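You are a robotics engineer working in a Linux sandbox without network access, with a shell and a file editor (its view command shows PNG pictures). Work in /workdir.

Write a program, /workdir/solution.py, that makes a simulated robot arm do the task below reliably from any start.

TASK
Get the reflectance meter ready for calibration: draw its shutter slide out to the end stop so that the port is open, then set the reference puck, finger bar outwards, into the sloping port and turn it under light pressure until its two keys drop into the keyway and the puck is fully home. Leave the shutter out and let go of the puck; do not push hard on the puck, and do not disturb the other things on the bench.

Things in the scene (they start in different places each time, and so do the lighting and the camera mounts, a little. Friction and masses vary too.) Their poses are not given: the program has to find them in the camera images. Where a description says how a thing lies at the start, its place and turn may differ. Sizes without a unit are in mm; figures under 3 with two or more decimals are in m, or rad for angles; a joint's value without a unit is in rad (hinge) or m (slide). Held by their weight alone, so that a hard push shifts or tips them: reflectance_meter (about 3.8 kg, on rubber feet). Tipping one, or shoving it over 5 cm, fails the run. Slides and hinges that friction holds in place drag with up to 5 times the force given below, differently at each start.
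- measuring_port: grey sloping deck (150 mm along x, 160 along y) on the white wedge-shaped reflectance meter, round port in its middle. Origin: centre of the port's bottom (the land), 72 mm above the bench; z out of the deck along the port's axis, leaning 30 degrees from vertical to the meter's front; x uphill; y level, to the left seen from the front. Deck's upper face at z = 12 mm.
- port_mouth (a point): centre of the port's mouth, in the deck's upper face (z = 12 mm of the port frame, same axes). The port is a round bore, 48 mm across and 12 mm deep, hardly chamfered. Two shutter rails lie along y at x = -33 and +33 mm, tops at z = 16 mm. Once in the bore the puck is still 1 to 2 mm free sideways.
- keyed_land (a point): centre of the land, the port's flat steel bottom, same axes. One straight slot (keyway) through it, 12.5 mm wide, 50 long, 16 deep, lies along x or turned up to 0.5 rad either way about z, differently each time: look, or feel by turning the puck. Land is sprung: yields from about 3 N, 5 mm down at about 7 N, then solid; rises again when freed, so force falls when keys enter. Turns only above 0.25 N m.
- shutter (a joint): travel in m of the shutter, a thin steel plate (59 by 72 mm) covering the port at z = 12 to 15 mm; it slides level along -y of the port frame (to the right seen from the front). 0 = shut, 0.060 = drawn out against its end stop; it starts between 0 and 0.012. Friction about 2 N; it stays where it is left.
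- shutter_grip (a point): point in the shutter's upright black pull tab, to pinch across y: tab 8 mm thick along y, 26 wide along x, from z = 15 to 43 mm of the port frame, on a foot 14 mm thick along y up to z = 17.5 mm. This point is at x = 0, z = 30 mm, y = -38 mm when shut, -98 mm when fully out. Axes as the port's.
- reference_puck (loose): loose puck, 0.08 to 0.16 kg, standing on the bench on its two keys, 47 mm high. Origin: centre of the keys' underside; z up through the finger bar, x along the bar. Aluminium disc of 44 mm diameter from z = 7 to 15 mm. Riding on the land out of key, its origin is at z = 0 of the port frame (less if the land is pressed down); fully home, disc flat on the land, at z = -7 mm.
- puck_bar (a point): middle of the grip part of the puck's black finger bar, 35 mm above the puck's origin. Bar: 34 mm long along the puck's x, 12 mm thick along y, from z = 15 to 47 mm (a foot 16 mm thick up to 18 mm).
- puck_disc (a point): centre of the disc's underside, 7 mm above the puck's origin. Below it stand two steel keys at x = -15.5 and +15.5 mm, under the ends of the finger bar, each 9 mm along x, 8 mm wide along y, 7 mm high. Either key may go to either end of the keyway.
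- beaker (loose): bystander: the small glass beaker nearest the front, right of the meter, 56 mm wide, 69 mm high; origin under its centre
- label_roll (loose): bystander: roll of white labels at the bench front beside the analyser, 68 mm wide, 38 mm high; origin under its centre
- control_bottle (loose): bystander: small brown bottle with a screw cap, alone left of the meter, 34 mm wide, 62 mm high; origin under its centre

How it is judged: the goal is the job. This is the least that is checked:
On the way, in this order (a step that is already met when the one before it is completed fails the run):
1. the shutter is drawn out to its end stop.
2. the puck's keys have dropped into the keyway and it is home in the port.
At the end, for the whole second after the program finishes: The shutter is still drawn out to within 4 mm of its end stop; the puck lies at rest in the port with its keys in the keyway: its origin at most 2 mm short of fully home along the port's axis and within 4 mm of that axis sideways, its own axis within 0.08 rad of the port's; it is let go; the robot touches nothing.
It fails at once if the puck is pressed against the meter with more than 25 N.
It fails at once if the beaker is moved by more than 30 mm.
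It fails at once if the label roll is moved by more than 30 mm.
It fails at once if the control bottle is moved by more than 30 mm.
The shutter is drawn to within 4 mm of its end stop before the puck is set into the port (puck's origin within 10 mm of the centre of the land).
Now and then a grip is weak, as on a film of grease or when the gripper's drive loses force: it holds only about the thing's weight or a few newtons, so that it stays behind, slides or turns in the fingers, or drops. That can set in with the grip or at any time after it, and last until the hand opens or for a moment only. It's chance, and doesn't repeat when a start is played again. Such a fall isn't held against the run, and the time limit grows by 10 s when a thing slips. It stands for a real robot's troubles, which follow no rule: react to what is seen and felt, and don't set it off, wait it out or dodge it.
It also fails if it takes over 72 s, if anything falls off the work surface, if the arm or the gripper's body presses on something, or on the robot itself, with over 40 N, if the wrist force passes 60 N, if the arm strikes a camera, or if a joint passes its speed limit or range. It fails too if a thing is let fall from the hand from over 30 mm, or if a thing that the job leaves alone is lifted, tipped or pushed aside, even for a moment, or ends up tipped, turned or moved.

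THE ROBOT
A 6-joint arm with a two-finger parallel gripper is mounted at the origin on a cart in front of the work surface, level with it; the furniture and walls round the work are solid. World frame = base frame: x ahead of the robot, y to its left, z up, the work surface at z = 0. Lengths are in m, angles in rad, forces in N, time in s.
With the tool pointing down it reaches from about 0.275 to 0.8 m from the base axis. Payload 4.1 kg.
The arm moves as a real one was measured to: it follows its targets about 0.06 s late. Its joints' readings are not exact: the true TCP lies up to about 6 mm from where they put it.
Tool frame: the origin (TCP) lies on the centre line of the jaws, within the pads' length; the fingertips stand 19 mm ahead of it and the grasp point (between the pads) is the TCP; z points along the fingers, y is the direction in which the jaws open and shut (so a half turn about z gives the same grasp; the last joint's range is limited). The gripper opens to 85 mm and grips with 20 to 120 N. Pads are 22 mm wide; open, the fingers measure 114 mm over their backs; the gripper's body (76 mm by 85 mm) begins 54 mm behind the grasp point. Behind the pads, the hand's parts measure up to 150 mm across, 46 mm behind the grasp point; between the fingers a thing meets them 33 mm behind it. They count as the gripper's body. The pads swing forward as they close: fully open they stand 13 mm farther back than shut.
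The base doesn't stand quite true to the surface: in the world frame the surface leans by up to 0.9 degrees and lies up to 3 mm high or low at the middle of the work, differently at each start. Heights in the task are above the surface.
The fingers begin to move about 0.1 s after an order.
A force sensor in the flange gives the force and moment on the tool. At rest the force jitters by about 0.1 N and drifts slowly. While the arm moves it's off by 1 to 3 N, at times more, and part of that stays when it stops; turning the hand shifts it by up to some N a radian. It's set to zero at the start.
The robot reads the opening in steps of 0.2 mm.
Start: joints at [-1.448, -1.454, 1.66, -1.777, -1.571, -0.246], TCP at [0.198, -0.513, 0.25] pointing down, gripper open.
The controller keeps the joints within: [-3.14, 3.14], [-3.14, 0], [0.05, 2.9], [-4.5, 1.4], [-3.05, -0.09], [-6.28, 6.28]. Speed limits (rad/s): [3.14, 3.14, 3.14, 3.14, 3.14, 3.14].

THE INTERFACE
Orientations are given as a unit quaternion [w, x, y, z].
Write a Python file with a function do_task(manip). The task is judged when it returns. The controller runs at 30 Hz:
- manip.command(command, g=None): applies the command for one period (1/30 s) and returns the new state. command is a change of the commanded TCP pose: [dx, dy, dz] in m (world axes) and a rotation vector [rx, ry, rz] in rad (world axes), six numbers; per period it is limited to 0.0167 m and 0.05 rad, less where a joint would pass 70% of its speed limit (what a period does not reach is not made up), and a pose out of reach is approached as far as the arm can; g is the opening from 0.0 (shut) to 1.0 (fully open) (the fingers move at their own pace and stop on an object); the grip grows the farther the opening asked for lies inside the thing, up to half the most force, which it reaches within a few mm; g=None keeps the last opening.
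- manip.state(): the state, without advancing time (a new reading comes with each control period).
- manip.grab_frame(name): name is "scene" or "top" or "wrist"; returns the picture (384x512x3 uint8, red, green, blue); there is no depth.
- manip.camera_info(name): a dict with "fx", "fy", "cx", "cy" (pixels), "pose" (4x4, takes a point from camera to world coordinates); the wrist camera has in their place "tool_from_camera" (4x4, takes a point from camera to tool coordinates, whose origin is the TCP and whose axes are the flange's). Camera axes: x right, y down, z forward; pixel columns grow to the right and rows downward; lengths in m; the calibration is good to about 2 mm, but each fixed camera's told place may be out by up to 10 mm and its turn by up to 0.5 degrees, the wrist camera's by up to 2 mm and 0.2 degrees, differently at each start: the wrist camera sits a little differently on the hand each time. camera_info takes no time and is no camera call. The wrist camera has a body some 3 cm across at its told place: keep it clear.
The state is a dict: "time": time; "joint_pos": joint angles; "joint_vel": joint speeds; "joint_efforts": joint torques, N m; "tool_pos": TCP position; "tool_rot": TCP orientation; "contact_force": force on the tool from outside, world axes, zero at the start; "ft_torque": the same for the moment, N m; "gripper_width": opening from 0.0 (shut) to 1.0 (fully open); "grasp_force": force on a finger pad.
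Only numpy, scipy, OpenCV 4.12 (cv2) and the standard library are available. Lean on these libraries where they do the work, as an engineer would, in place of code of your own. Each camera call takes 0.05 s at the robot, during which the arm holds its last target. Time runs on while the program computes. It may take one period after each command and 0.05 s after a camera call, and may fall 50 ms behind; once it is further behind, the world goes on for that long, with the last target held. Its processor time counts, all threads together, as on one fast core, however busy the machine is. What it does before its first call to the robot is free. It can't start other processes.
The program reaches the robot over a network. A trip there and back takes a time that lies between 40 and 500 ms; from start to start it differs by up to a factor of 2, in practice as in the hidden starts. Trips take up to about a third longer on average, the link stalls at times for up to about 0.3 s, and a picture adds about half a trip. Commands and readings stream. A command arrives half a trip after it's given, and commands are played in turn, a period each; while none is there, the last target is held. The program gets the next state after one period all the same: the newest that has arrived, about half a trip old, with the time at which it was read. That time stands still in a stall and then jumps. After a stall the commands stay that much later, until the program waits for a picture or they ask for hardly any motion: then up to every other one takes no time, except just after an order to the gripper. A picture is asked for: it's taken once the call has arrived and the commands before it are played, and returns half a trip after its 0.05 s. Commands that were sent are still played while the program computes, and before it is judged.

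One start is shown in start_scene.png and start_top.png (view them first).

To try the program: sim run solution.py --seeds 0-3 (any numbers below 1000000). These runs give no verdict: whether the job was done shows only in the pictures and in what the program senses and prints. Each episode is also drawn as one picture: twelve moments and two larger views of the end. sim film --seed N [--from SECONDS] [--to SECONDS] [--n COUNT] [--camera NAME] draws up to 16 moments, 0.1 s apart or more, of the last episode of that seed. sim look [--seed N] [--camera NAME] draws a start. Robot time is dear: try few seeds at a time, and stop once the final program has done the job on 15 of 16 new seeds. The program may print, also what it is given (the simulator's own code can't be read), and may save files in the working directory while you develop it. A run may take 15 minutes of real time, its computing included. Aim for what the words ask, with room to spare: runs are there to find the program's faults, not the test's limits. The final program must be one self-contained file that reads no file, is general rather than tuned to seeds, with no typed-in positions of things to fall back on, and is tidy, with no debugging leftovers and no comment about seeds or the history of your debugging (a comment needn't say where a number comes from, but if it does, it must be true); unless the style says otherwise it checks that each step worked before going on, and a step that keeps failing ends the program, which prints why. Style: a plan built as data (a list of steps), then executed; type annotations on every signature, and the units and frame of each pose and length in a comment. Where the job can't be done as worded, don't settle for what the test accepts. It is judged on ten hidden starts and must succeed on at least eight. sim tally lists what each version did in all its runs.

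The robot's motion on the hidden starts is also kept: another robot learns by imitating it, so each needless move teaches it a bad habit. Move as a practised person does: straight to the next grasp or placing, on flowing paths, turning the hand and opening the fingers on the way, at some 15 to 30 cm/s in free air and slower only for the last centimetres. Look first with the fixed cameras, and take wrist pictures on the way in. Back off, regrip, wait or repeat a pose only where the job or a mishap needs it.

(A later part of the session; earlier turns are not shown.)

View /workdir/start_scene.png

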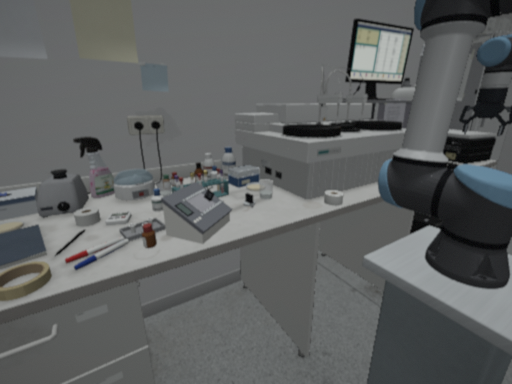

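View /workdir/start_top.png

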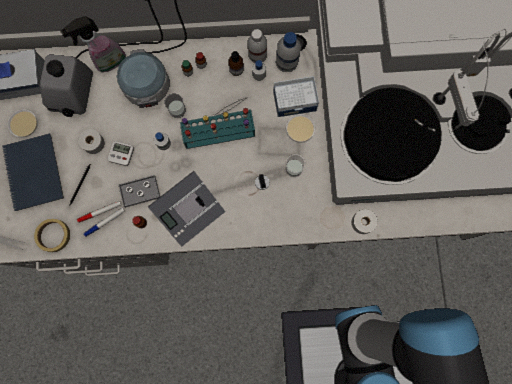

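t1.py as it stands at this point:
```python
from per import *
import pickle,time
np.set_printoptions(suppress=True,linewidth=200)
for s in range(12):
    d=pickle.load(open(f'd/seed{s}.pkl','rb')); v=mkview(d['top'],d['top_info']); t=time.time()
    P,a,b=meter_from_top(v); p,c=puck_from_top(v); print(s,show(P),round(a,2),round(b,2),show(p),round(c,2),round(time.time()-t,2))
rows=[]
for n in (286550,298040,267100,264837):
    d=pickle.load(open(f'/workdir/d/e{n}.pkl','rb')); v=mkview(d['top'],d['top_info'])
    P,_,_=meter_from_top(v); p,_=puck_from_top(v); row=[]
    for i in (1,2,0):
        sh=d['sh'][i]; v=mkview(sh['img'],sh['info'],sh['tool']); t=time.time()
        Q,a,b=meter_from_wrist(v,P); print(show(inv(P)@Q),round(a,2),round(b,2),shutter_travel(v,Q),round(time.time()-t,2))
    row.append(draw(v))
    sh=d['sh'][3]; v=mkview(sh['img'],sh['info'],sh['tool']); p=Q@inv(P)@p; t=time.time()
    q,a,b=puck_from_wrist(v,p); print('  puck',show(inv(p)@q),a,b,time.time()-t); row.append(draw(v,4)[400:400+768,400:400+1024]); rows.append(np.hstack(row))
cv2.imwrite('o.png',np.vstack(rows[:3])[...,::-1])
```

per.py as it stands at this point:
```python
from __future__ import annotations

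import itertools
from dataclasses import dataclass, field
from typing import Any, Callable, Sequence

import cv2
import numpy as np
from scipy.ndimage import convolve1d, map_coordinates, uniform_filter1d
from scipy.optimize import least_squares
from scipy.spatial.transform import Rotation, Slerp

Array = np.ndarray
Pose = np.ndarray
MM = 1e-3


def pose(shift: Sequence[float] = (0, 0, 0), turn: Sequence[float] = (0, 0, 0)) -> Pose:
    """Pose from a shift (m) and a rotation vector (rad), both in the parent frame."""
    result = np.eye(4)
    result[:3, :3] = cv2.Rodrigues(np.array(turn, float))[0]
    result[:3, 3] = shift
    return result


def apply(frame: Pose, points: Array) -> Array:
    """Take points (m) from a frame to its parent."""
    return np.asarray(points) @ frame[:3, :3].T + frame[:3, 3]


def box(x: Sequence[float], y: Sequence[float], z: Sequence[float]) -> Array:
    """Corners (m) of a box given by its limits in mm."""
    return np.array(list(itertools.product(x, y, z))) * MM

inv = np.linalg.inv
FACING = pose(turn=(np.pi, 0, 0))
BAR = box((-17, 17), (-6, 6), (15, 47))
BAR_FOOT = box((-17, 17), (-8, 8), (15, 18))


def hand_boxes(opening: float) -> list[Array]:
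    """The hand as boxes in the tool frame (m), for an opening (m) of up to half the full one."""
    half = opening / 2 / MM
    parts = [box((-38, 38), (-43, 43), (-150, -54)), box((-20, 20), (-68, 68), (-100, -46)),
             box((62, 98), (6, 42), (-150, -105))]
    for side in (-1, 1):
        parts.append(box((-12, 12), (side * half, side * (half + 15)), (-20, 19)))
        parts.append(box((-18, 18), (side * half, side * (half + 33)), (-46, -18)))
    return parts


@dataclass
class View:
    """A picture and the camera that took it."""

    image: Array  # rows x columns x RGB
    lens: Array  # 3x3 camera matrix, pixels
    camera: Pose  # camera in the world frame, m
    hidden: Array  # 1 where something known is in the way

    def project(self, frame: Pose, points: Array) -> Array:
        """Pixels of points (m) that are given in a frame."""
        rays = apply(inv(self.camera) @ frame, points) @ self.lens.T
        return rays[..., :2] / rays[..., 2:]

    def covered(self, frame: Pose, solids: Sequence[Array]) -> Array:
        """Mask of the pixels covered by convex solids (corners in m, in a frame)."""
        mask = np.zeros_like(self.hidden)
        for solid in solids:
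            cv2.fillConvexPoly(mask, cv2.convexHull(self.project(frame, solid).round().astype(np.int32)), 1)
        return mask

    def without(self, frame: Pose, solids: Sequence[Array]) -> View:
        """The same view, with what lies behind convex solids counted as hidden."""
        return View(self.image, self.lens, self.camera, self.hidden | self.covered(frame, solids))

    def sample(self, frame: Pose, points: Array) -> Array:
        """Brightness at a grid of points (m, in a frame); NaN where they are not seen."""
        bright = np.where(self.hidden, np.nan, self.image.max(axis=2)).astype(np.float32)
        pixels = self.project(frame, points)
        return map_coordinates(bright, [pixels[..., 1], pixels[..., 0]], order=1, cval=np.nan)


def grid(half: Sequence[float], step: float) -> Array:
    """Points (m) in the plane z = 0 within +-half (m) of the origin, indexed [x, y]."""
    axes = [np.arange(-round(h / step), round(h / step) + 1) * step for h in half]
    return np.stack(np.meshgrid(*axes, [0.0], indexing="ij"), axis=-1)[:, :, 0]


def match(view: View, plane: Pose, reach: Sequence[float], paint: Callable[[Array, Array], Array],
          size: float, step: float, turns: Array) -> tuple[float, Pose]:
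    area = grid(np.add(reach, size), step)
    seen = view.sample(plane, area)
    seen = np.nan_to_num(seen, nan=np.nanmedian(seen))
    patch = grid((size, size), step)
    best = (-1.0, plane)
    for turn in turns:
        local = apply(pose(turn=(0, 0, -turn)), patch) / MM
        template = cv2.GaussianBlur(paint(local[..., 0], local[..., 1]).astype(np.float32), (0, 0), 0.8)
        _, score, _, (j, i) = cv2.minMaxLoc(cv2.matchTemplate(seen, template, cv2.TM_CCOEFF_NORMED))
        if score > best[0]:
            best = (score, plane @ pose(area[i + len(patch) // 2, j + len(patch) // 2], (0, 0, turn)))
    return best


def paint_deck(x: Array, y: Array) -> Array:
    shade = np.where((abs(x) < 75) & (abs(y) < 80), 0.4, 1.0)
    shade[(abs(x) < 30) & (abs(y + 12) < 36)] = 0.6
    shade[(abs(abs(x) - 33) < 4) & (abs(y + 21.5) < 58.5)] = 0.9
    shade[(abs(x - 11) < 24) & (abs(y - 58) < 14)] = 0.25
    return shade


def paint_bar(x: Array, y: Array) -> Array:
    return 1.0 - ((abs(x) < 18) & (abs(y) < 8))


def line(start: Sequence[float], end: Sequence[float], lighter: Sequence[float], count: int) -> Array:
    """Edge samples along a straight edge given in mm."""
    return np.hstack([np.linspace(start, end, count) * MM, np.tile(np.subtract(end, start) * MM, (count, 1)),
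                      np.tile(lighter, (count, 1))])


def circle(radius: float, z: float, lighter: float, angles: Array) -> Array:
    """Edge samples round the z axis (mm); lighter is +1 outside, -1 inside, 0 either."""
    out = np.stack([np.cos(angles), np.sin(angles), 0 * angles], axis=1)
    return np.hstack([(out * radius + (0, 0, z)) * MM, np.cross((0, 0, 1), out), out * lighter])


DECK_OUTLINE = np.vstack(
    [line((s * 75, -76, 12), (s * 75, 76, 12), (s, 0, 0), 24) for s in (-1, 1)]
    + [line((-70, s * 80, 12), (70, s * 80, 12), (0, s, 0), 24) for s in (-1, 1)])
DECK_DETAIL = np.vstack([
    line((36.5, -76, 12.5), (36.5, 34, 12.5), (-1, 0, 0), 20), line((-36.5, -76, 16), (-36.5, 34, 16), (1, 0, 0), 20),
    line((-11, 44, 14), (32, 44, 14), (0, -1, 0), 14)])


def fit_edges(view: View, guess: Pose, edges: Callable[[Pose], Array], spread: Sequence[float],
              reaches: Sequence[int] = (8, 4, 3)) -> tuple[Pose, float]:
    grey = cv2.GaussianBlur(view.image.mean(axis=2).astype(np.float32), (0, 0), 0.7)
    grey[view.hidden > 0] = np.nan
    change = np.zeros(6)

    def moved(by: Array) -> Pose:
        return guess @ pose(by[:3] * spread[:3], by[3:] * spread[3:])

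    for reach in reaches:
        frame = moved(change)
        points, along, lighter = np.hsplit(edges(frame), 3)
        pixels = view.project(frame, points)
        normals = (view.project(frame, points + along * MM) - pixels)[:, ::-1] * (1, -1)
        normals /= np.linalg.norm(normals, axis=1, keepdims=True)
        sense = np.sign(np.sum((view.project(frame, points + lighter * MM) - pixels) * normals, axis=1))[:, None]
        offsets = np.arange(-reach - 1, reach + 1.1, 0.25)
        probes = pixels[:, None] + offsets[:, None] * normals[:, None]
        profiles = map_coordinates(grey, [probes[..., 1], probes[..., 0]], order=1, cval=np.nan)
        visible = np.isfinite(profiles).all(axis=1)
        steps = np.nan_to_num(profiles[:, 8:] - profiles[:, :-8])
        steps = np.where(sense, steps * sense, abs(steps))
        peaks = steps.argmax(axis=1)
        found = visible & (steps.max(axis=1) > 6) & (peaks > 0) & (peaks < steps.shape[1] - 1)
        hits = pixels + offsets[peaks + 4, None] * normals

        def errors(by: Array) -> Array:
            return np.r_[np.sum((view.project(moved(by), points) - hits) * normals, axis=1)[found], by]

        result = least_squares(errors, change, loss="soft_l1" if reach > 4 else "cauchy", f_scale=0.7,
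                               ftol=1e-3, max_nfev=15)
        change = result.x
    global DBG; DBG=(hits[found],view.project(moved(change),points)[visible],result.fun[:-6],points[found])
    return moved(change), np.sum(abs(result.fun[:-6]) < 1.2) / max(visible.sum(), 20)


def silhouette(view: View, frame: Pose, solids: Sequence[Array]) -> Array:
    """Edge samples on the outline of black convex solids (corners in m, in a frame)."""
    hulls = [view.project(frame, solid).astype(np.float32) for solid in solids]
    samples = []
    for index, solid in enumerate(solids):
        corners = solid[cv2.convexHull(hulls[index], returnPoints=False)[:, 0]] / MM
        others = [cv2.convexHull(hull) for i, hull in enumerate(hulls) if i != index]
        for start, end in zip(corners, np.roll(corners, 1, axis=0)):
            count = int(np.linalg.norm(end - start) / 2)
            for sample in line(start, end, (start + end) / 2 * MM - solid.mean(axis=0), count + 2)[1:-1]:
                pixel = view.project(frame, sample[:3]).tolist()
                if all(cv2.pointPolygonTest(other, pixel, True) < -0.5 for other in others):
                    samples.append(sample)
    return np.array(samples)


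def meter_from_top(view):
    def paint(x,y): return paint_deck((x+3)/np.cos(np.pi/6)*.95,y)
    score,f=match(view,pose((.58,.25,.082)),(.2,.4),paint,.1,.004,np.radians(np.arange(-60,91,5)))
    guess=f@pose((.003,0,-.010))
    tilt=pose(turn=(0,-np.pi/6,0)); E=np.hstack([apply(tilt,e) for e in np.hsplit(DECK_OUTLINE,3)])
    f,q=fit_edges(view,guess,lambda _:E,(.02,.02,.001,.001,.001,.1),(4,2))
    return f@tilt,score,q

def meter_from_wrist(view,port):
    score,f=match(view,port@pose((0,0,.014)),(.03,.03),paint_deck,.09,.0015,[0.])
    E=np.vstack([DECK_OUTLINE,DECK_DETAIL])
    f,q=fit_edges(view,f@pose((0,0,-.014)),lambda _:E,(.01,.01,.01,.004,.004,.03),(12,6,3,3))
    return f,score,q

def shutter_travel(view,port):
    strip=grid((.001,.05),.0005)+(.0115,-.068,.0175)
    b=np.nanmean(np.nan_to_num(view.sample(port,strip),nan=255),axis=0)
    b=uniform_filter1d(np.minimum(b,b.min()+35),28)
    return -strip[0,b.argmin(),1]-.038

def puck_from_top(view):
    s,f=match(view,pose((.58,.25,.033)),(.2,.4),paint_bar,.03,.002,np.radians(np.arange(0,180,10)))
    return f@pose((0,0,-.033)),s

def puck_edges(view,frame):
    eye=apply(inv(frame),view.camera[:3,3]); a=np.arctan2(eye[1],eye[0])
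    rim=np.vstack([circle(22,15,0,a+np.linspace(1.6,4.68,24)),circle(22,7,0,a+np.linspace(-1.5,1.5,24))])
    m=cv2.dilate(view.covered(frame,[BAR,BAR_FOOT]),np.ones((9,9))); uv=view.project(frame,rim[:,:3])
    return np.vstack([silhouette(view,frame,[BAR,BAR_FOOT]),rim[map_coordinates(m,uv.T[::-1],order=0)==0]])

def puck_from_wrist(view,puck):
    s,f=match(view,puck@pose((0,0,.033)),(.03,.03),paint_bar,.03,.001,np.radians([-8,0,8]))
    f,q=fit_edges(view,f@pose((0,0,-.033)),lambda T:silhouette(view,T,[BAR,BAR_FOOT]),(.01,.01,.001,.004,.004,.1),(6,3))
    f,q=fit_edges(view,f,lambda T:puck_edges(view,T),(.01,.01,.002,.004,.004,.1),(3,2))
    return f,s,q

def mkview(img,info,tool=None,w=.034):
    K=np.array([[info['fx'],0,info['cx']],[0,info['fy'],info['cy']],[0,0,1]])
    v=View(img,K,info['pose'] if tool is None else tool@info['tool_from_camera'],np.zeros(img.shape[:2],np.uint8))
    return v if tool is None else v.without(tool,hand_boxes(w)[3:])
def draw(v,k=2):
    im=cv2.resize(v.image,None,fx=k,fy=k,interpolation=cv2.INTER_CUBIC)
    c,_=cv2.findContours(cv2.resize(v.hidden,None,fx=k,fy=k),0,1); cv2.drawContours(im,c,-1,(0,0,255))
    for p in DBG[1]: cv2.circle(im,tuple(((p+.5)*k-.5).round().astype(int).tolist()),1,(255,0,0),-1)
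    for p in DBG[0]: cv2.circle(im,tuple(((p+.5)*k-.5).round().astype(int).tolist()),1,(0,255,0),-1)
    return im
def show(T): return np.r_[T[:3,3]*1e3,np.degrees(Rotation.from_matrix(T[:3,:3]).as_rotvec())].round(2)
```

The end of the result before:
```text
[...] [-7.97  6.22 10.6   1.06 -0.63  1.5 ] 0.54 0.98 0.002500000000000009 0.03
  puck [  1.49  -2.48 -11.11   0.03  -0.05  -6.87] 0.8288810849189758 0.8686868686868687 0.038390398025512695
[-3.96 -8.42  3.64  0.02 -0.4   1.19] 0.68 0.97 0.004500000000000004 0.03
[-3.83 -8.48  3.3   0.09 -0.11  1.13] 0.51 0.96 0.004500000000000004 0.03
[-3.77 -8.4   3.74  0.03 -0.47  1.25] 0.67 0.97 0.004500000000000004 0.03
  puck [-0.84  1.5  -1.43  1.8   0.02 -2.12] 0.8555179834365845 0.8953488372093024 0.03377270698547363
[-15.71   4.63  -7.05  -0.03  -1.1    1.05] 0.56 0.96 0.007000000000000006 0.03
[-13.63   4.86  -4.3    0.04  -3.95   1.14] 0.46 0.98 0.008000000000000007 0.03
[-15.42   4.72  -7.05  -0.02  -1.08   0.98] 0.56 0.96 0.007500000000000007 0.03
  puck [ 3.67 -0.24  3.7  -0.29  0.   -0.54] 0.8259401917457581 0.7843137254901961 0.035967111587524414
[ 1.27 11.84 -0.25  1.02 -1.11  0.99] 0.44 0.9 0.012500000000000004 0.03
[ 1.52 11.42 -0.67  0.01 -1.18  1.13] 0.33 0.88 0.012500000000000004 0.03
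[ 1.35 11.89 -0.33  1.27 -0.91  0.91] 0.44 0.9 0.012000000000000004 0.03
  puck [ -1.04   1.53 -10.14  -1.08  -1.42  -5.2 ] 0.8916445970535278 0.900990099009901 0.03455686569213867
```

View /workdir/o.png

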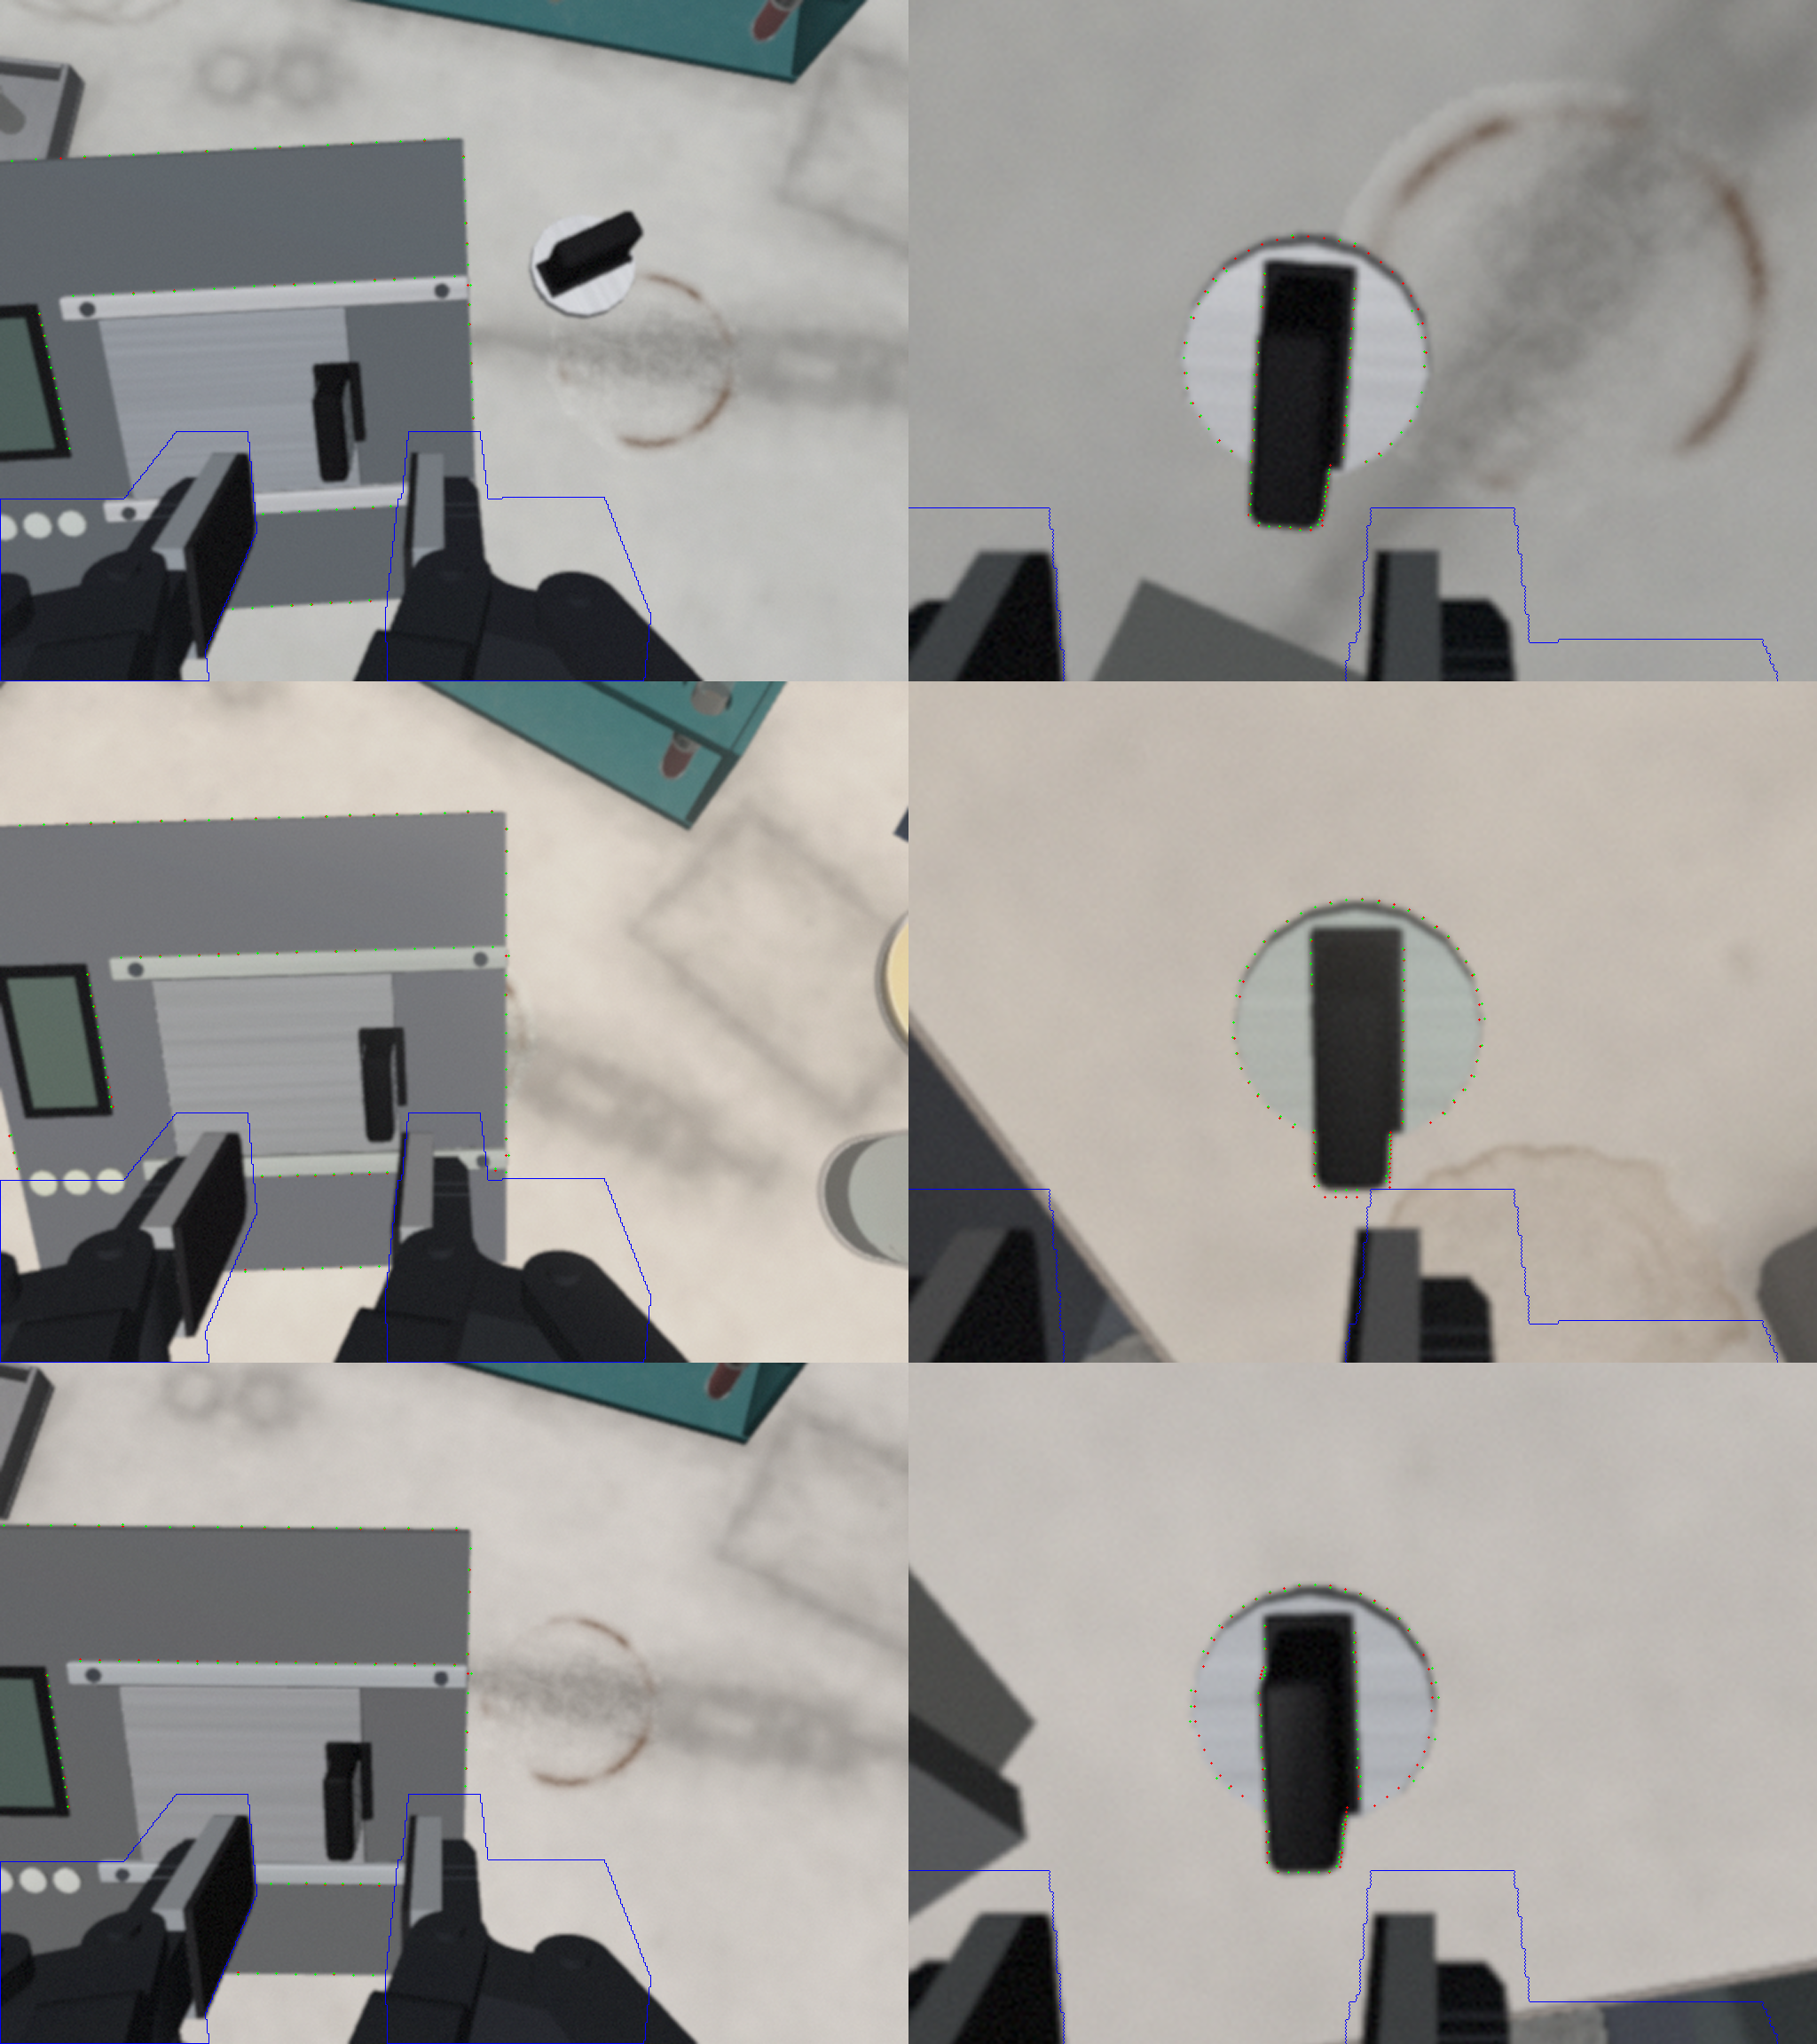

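```bash
cd /workdir; python - <<'E'
s=open('per.py').read()
a=s.index("        def errors(by"); b=s.index("        change = result.x")
s=s[:a]+'''        def errors(by: Array) -> Array:
            misses = np.sum((view.project(moved(by), points) - hits) * normals, axis=1)[found]
            return np.r_[misses / (1 + (misses / (reach / 4)) ** 2) ** 0.35, by]

        result = least_squares(errors, change, ftol=1e-3, max_nfev=15)
'''+s[b:]
s=s.replace("abs(result.fun[:-6]) < 1.2","abs(result.fun[:-6]) < 0.75")
open('per.py','w').write(s)
E
python t1.py | tail -16
(cat per.py; echo "Rot=Rotation"; cat mot.py; cat <<'E'
import pickle
def do_task(m):
    np.set_printoptions(suppress=True,linewidth=200)
    a=Arm(m); d=dict(top=m.grab_frame('top'),top_info=m.camera_info('top')); sh=[]; marks={}
    def look():
        s=a.shot(); s['w']=a.s['gripper_width']*.085; sh.append(s); return mkview(s['img'],s['info'],s['tool'],s['w'])
    v=mkview(d['top'],d['top_info']); P0,_,_=meter_from_top(v); p,_=puck_from_top(v)
    at=lambda x,y,z,r=0:P@pose((x*MM,y*MM,z*MM),(0,0,r))@DOWN
    P=P0
    a.move([(pose((.33,-.2,.28),(0,0,-.6))@DOWN,.3),(pose((.37,.1,.26),(0,0,0))@DOWN,.3),(at(-10,-25,115),.3)],g=.35,blend=.6)
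    v=look(); P,s,q=meter_from_wrist(v,P); tr=shutter_travel(v,P); print(show(P),s,q,tr)
    p[:3,3]+=P[:3,3]-P0[:3,3]
    y=-38-tr*1e3
    a.move([(at(0,y,65),.15),(at(0,y,42),.08)]); marks['close']=len(a.log)
    a.wait(20,0); look(); marks['pull']=len(a.log)
    a.move([(at(0,-92,42),.08)]); marks['creep']=len(a.log)
    F=lambda:P[:3,:3].T@a.s['contact_force']
    y=-92; fs=[]
    while y>-104:
        y-=.15; a.step(at(0,y,42)); fs.append(F()[1])
        if len(fs)>15 and fs[-1]>np.median(fs[8:15])+5: break
    print('stop',y); a.wait(10); a.move([(at(0,y+1,42),.02)]); marks['open']=len(a.log); a.wait(12,.35)
    yaw=np.arctan2(P[1,0],P[0,0]); pa=np.arctan2(p[1,0],p[0,0]); pa=(pa-yaw+np.pi/2)%np.pi-np.pi/2+yaw
    p=pose(p[:3,3],(0,0,pa))
    a.move([(at(0,y,100),.15),(p@pose((0,0,.17))@DOWN,.25),(p@pose((0,0,.12))@DOWN,.2)])
    v=look(); p,s,q=puck_from_wrist(v,p); print(show(p),s,q)
    a.move([(p@pose((0,0,.08))@DOWN,.15)]); look()
    a.move([(p@pose((0,0,.043))@DOWN,.08)]); look(); marks['grip']=len(a.log); a.wait(20,0); look()
    a.move([(p@pose((0,0,.16))@DOWN,.15),(at(-25,-15,125),.2)])
    v=look(); Q,s,q=meter_from_wrist(v,P); print(show(inv(P)@Q),s,q,shutter_travel(v,Q))
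    s,k=match(v.without(a.T,[box((-23,23),(-23,23),(0,42))]),Q,(.002,.002),lambda x,y:1.-(abs(y)<6.25),.013,.0005,np.radians(np.arange(-33,34,1.5)))
    k=inv(Q)@k; r=np.arctan2(k[1,0],k[0,0]); print('key',s,show(k)); P=Q
    a.move([(at(-20,0,90),.1)]); look()
    a.move([(at(0,0,62,r),.1)]); look(); marks['ins']=len(a.log)
    z=62; fs=[]
    while z>28:
        z-=.17; a.step(at(0,0,z,r)); fs.append(F()[2])
        if len(fs)>20 and fs[-1]>np.median(fs[8:20])+5.5: break
    print('z',z); a.wait(15); look(); marks['rel']=len(a.log); a.wait(12,.3); a.move([(at(0,0,100,r),.1)]); look()
    n=int(d['top_info']['pose'][0,3]*1e6); print(n)
    pickle.dump(dict(d,sh=sh,P=P,puck=p,log=a.log,marks=marks),open(f'/workdir/d/f{n}.pkl','wb'))
E
) > ex.py; sim run ex.py --seeds 1-3 | grep -v shot
python - <<'E'
import pickle,cv2,numpy as np,glob
rows=[]
for n in (298040,267100,264837):
    d=pickle.load(open(f'/workdir/d/f{n}.pkl','rb')); rows.append(np.vstack([d['sh'][i]['img'] for i in (5,6,7,8,10)]))
cv2.imwrite('/workdir/o.png',np.hstack(rows)[...,::-1])
E
```

View /workdir/o.png

```text
[-7.89  6.14 10.88  0.2  -0.3   1.59] 0.54 0.96 0.0030000000000000096 0.03
[-7.77  5.83 11.03  0.04 -0.1   1.77] 0.37 0.83 0.0030000000000000096 0.03
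[-7.7   6.19 10.95  0.21 -0.29  1.61] 0.54 0.94 0.0030000000000000096 0.03
  puck [-3.24 -2.79 -3.02 -0.33 -0.01 -7.77] 0.8250776529312134 0.78 0.033141374588012695
[-4.9  -8.3   4.41  0.05 -0.16  1.12] 0.67 0.96 0.004500000000000004 0.02
[-4.72 -8.38  4.05  0.06 -0.07  1.07] 0.51 0.96 0.004500000000000004 0.02
[-4.75 -8.3   4.41  0.07 -0.18  1.16] 0.68 0.95 0.004500000000000004 0.02
  puck [ 0.65  0.16 -1.71  0.33 -0.   -1.89] 0.8595818877220154 0.9278350515463918 0.03223991394042969
[-11.06   4.43   7.49   0.15  -0.32   1.15] 0.61 0.87 0.007500000000000007 0.02
[-10.25   4.34  11.46   0.03  -0.     1.3 ] 0.47 0.85 0.008000000000000007 0.03
[-10.77   4.47   7.44   0.14  -0.28   1.12] 0.61 0.84 0.007500000000000007 0.02
  puck [-1.87 -1.7  -2.32 -0.3  -0.   -2.28] 0.8706512451171875 0.8514851485148515 0.03604245185852051
[ 1.66 11.72 -0.32  0.21 -0.25  1.03] 0.44 0.8 0.012500000000000004 0.03
[ 1.69 11.35 -2.07  0.04 -0.2   0.89] 0.34 0.88 0.012000000000000004 0.02
[ 1.8  11.79 -0.53  0.25 -0.27  0.94] 0.44 0.84 0.012500000000000004 0.03
  puck [ 2.16  0.06 -4.69  0.17  0.02 -5.67] 0.895802915096283 0.9215686274509803 0.0342864990234375
seed 1: stopped at 0.00 s: the program stopped with an error, or used up its computing time (0.0 s)
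  peaks (forces smoothed over 0.04 s; joint_speed as a share of its limit): {'wrist_N': 0.0, 'joint_speed': 0.0}
  printed:
    Traceback (most recent call last):
      File "/workdir/ex.py", line 267, in <module>
        DOWN=pose(r=(np.pi,0,0))
    TypeError: pose() got an unexpected keyword argument 'r'
seed 2: stopped at 0.00 s: the program stopped with an error, or used up its computing time (0.0 s)
  peaks (forces smoothed over 0.04 s; joint_speed as a share of its limit): {'wrist_N': 0.0, 'joint_speed': 0.0}
  printed:
    Traceback (most recent call last):
      File "/workdir/ex.py", line 267, in <module>
        DOWN=pose(r=(np.pi,0,0))
    TypeError: pose() got an unexpected keyword argument 'r'
seed 3: stopped at 0.00 s: the program stopped with an error, or used up its computing time (0.0 s)
  peaks (forces smoothed over 0.04 s; joint_speed as a share of its limit): {'wrist_N': 0.0, 'joint_speed': 0.0}
  printed:
    Traceback (most recent call last):
      File "/workdir/ex.py", line 267, in <module>
        DOWN=pose(r=(np.pi,0,0))
    TypeError: pose() got an unexpected keyword argument 'r'
3 run
Traceback (most recent call last):
  File "<stdin>", line 4, in <module>
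FileNotFoundError: [Errno 2] No such file or directory: '/workdir/d/f298040.pkl'
```

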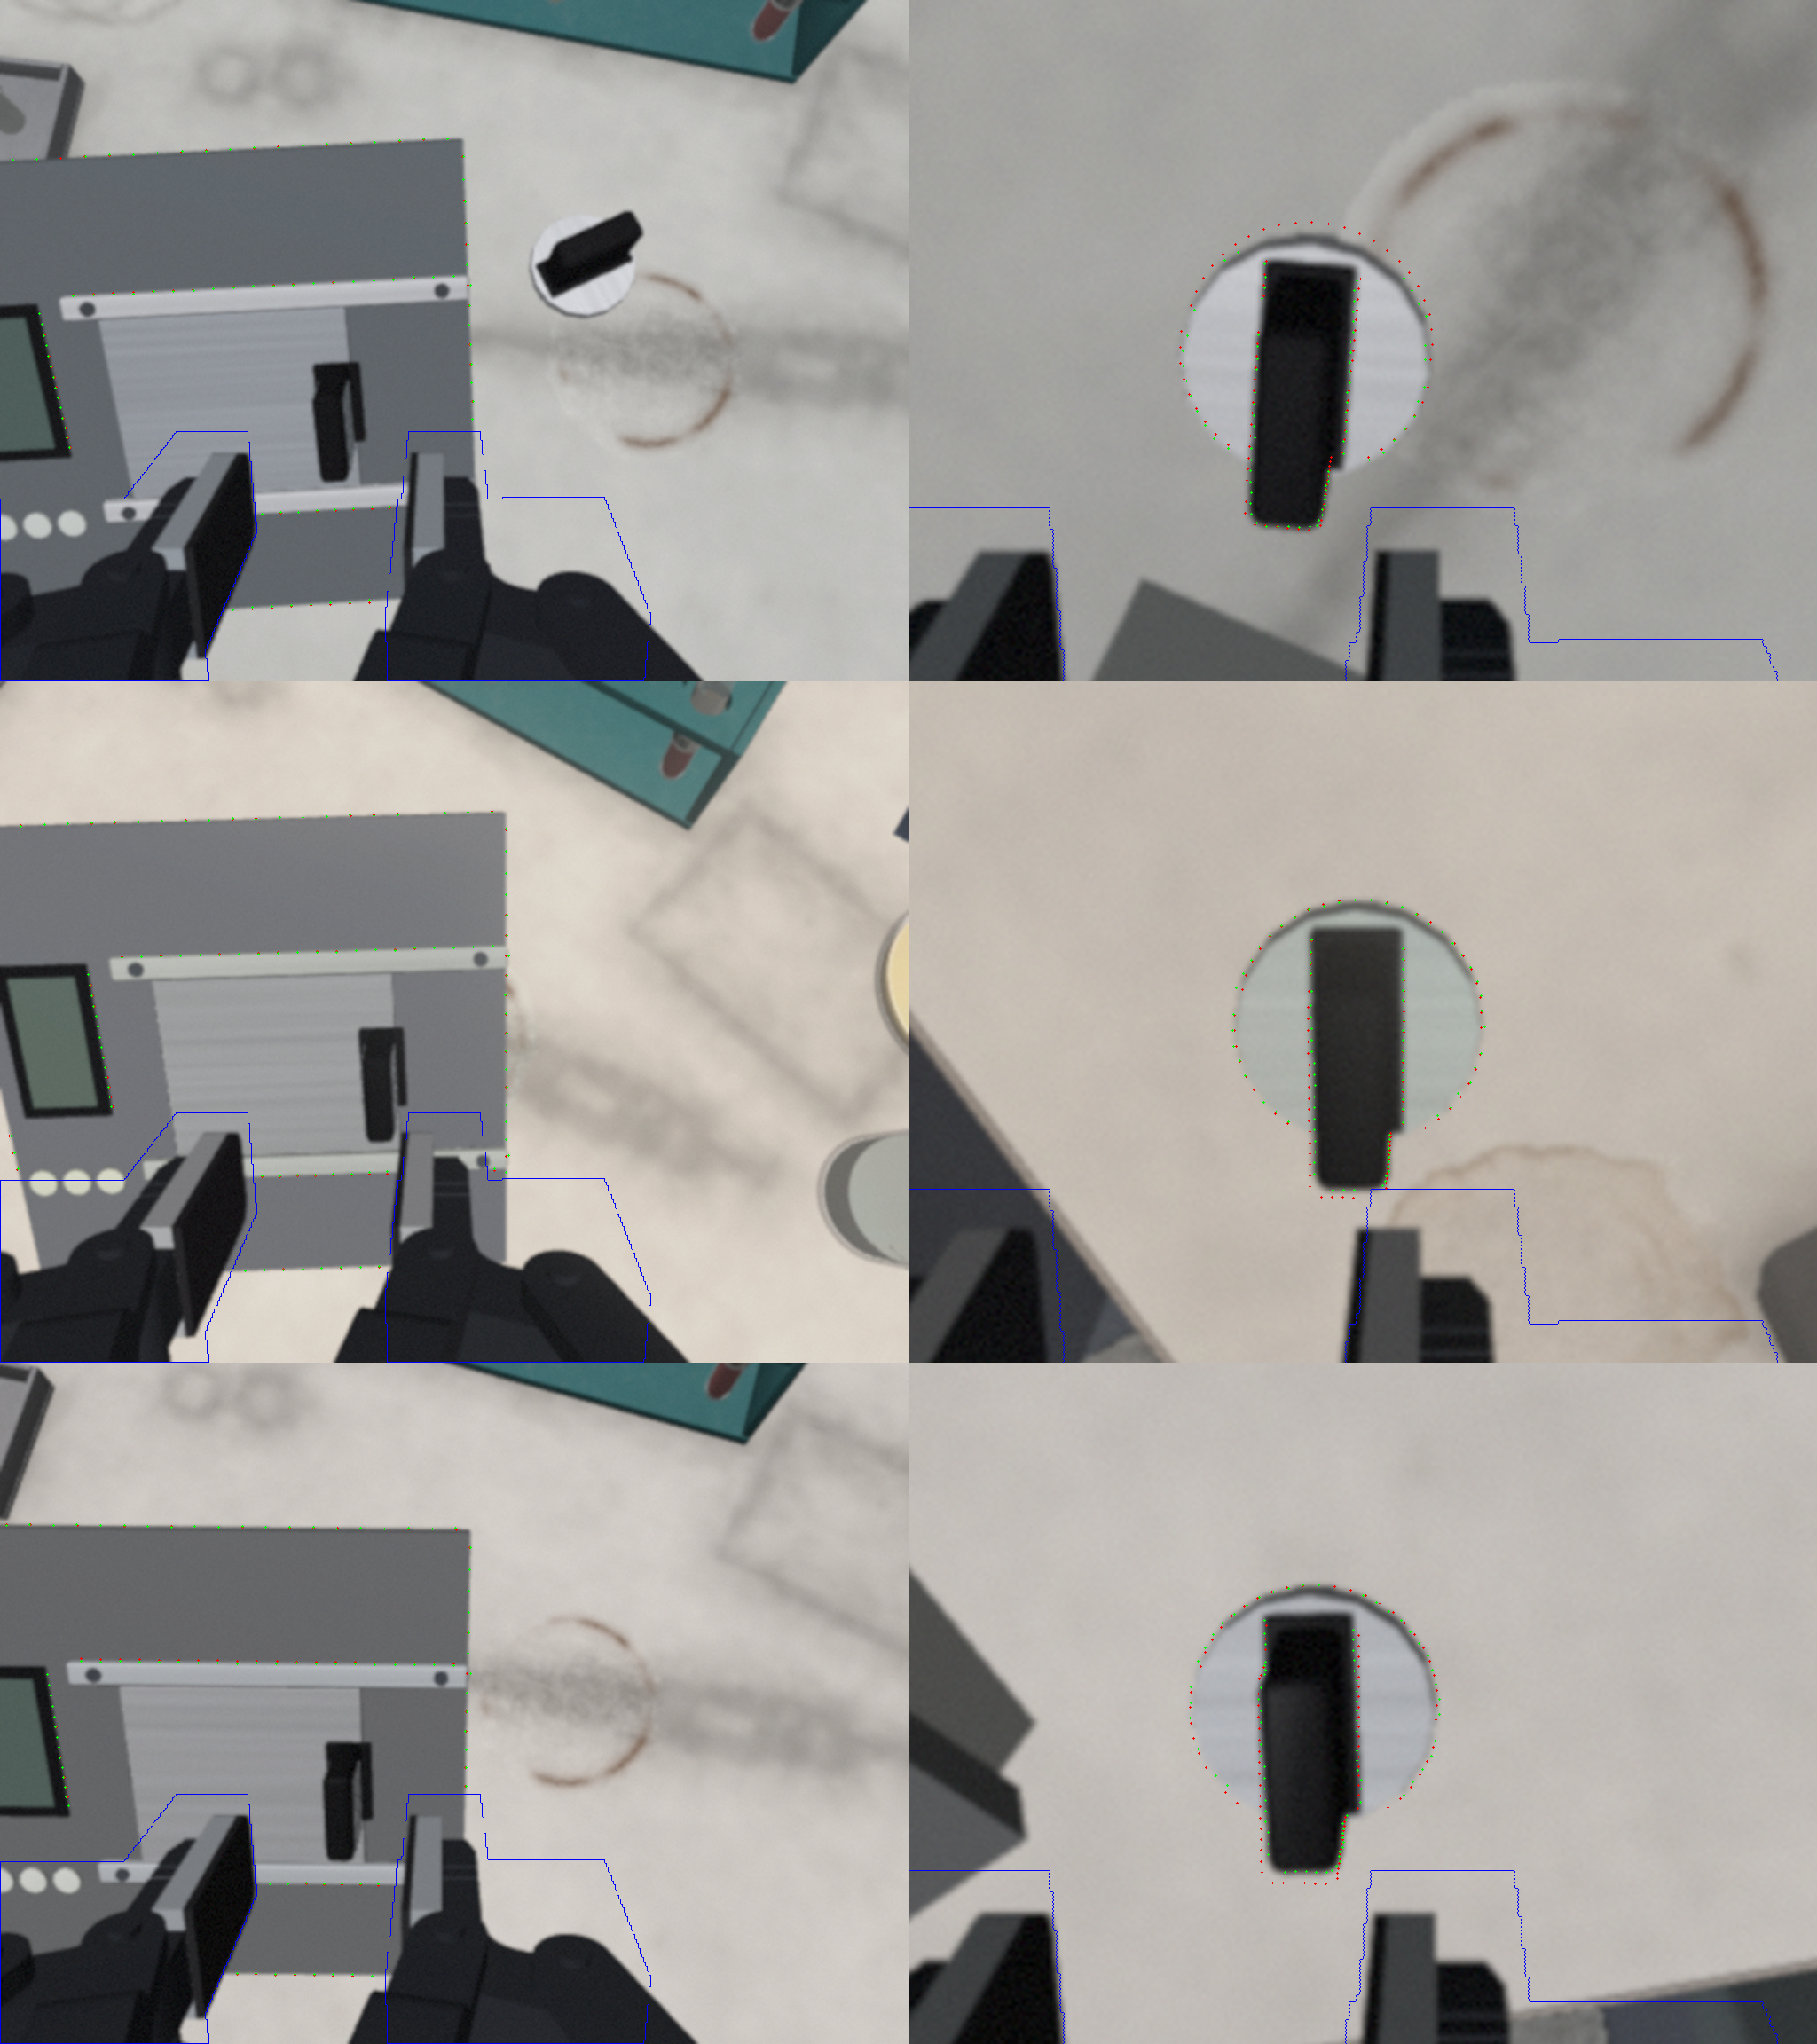

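```bash
cd /workdir; sed -i 's/pose(r=(np.pi,0,0))/pose((0,0,0),(np.pi,0,0))/' mot.py ex.py
sed -i 's/^BAR = .*/BAR = box((-16.2, 16.2), (-5.6, 5.6), (16, 46.3))/' per.py ex.py
sim run ex.py --seeds 1-3 | grep -v shot
python - <<'E'
import pickle,cv2,numpy as np,glob
rows=[]
for n in (298040,267100,264837):
    d=pickle.load(open(f'/workdir/d/f{n}.pkl','rb')); rows.append(np.vstack([d['sh'][i]['img'] for i in (5,6,7,8,10)]))
cv2.imwrite('/workdir/o.png',np.hstack(rows)[...,::-1])
E
```

View /workdir/o.png

```text
seed 1: ran (25.58 s, 0.07 s of it while the program computed)
  peaks (forces smoothed over 0.04 s; joint_speed as a share of its limit): {'wrist_N': 16.53, 'joint_speed': 0.44}
  printed:
    [523.14 316.41  71.92  10.3  -28.65  40.61] 0.7460842132568359 0.865546218487395 0.0040000000000000036
    stop -103.10000000000042
    [458.62 112.63  -0.89   0.24   0.1   59.65] 0.8586623668670654 0.8761904761904762
    [-0.08  0.18 -0.37  0.17  0.2  -0.04] 0.610426127910614 0.762589928057554 0.060000000000000005
    key 0.9616494178771973 [ 2.   0.  -0.  -0.   0.  13.5]
    z 45.16999999999983
    298040
seed 2: ran (28.66 s, 0.12 s of it while the program computed)
  peaks (forces smoothed over 0.04 s; joint_speed as a share of its limit): {'wrist_N': 17.22, 'joint_speed': 0.41}
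  printed:
    [492.38 383.78  71.88   5.84 -29.81  23.65] 0.691737174987793 0.8269230769230769 0.007000000000000006
    stop -101.15000000000035
    [461.23 237.84  -2.09   0.26  -0.08  -9.65] 0.8702613115310669 0.8703703703703703
    [-0.16 -0.08 -0.55  0.13  0.02  0.03] 0.6114886403083801 0.7553956834532374 0.060500000000000005
    key 0.9900935292243958 [ 2.  -0.5 -0.   0.  -0.  -9. ]
    z 32.0799999999997
    267100
seed 3: ran (29.06 s, 0.12 s of it while the program computed)
  peaks (forces smoothed over 0.04 s; joint_speed as a share of its limit): {'wrist_N': 16.16, 'joint_speed': 0.44}
  printed:
    [580.77 415.74  71.43   8.61 -29.4   33.77] 0.47861772775650024 0.7476635514018691 0.012000000000000004
    stop -103.10000000000042
    [493.81 222.5   -0.97  -0.    -0.04  47.22] 0.8658388257026672 0.7102803738317757
    [ 0.73 -1.07 -0.25 -0.08 -0.11  0.43] 0.4056495428085327 0.6357142857142857 0.060500000000000005
    key 0.9941622018814087 [ -1.5   0.5   0.   -0.   -0.  -28.5]
    z 33.609999999999715
    264837
seed 1 drawn, picture: /workdir/pics/film_30_1.png
seed 2 drawn, picture: /workdir/pics/film_30_2.png
seed 3 drawn, picture: /workdir/pics/film_30_3.png
3 run
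```

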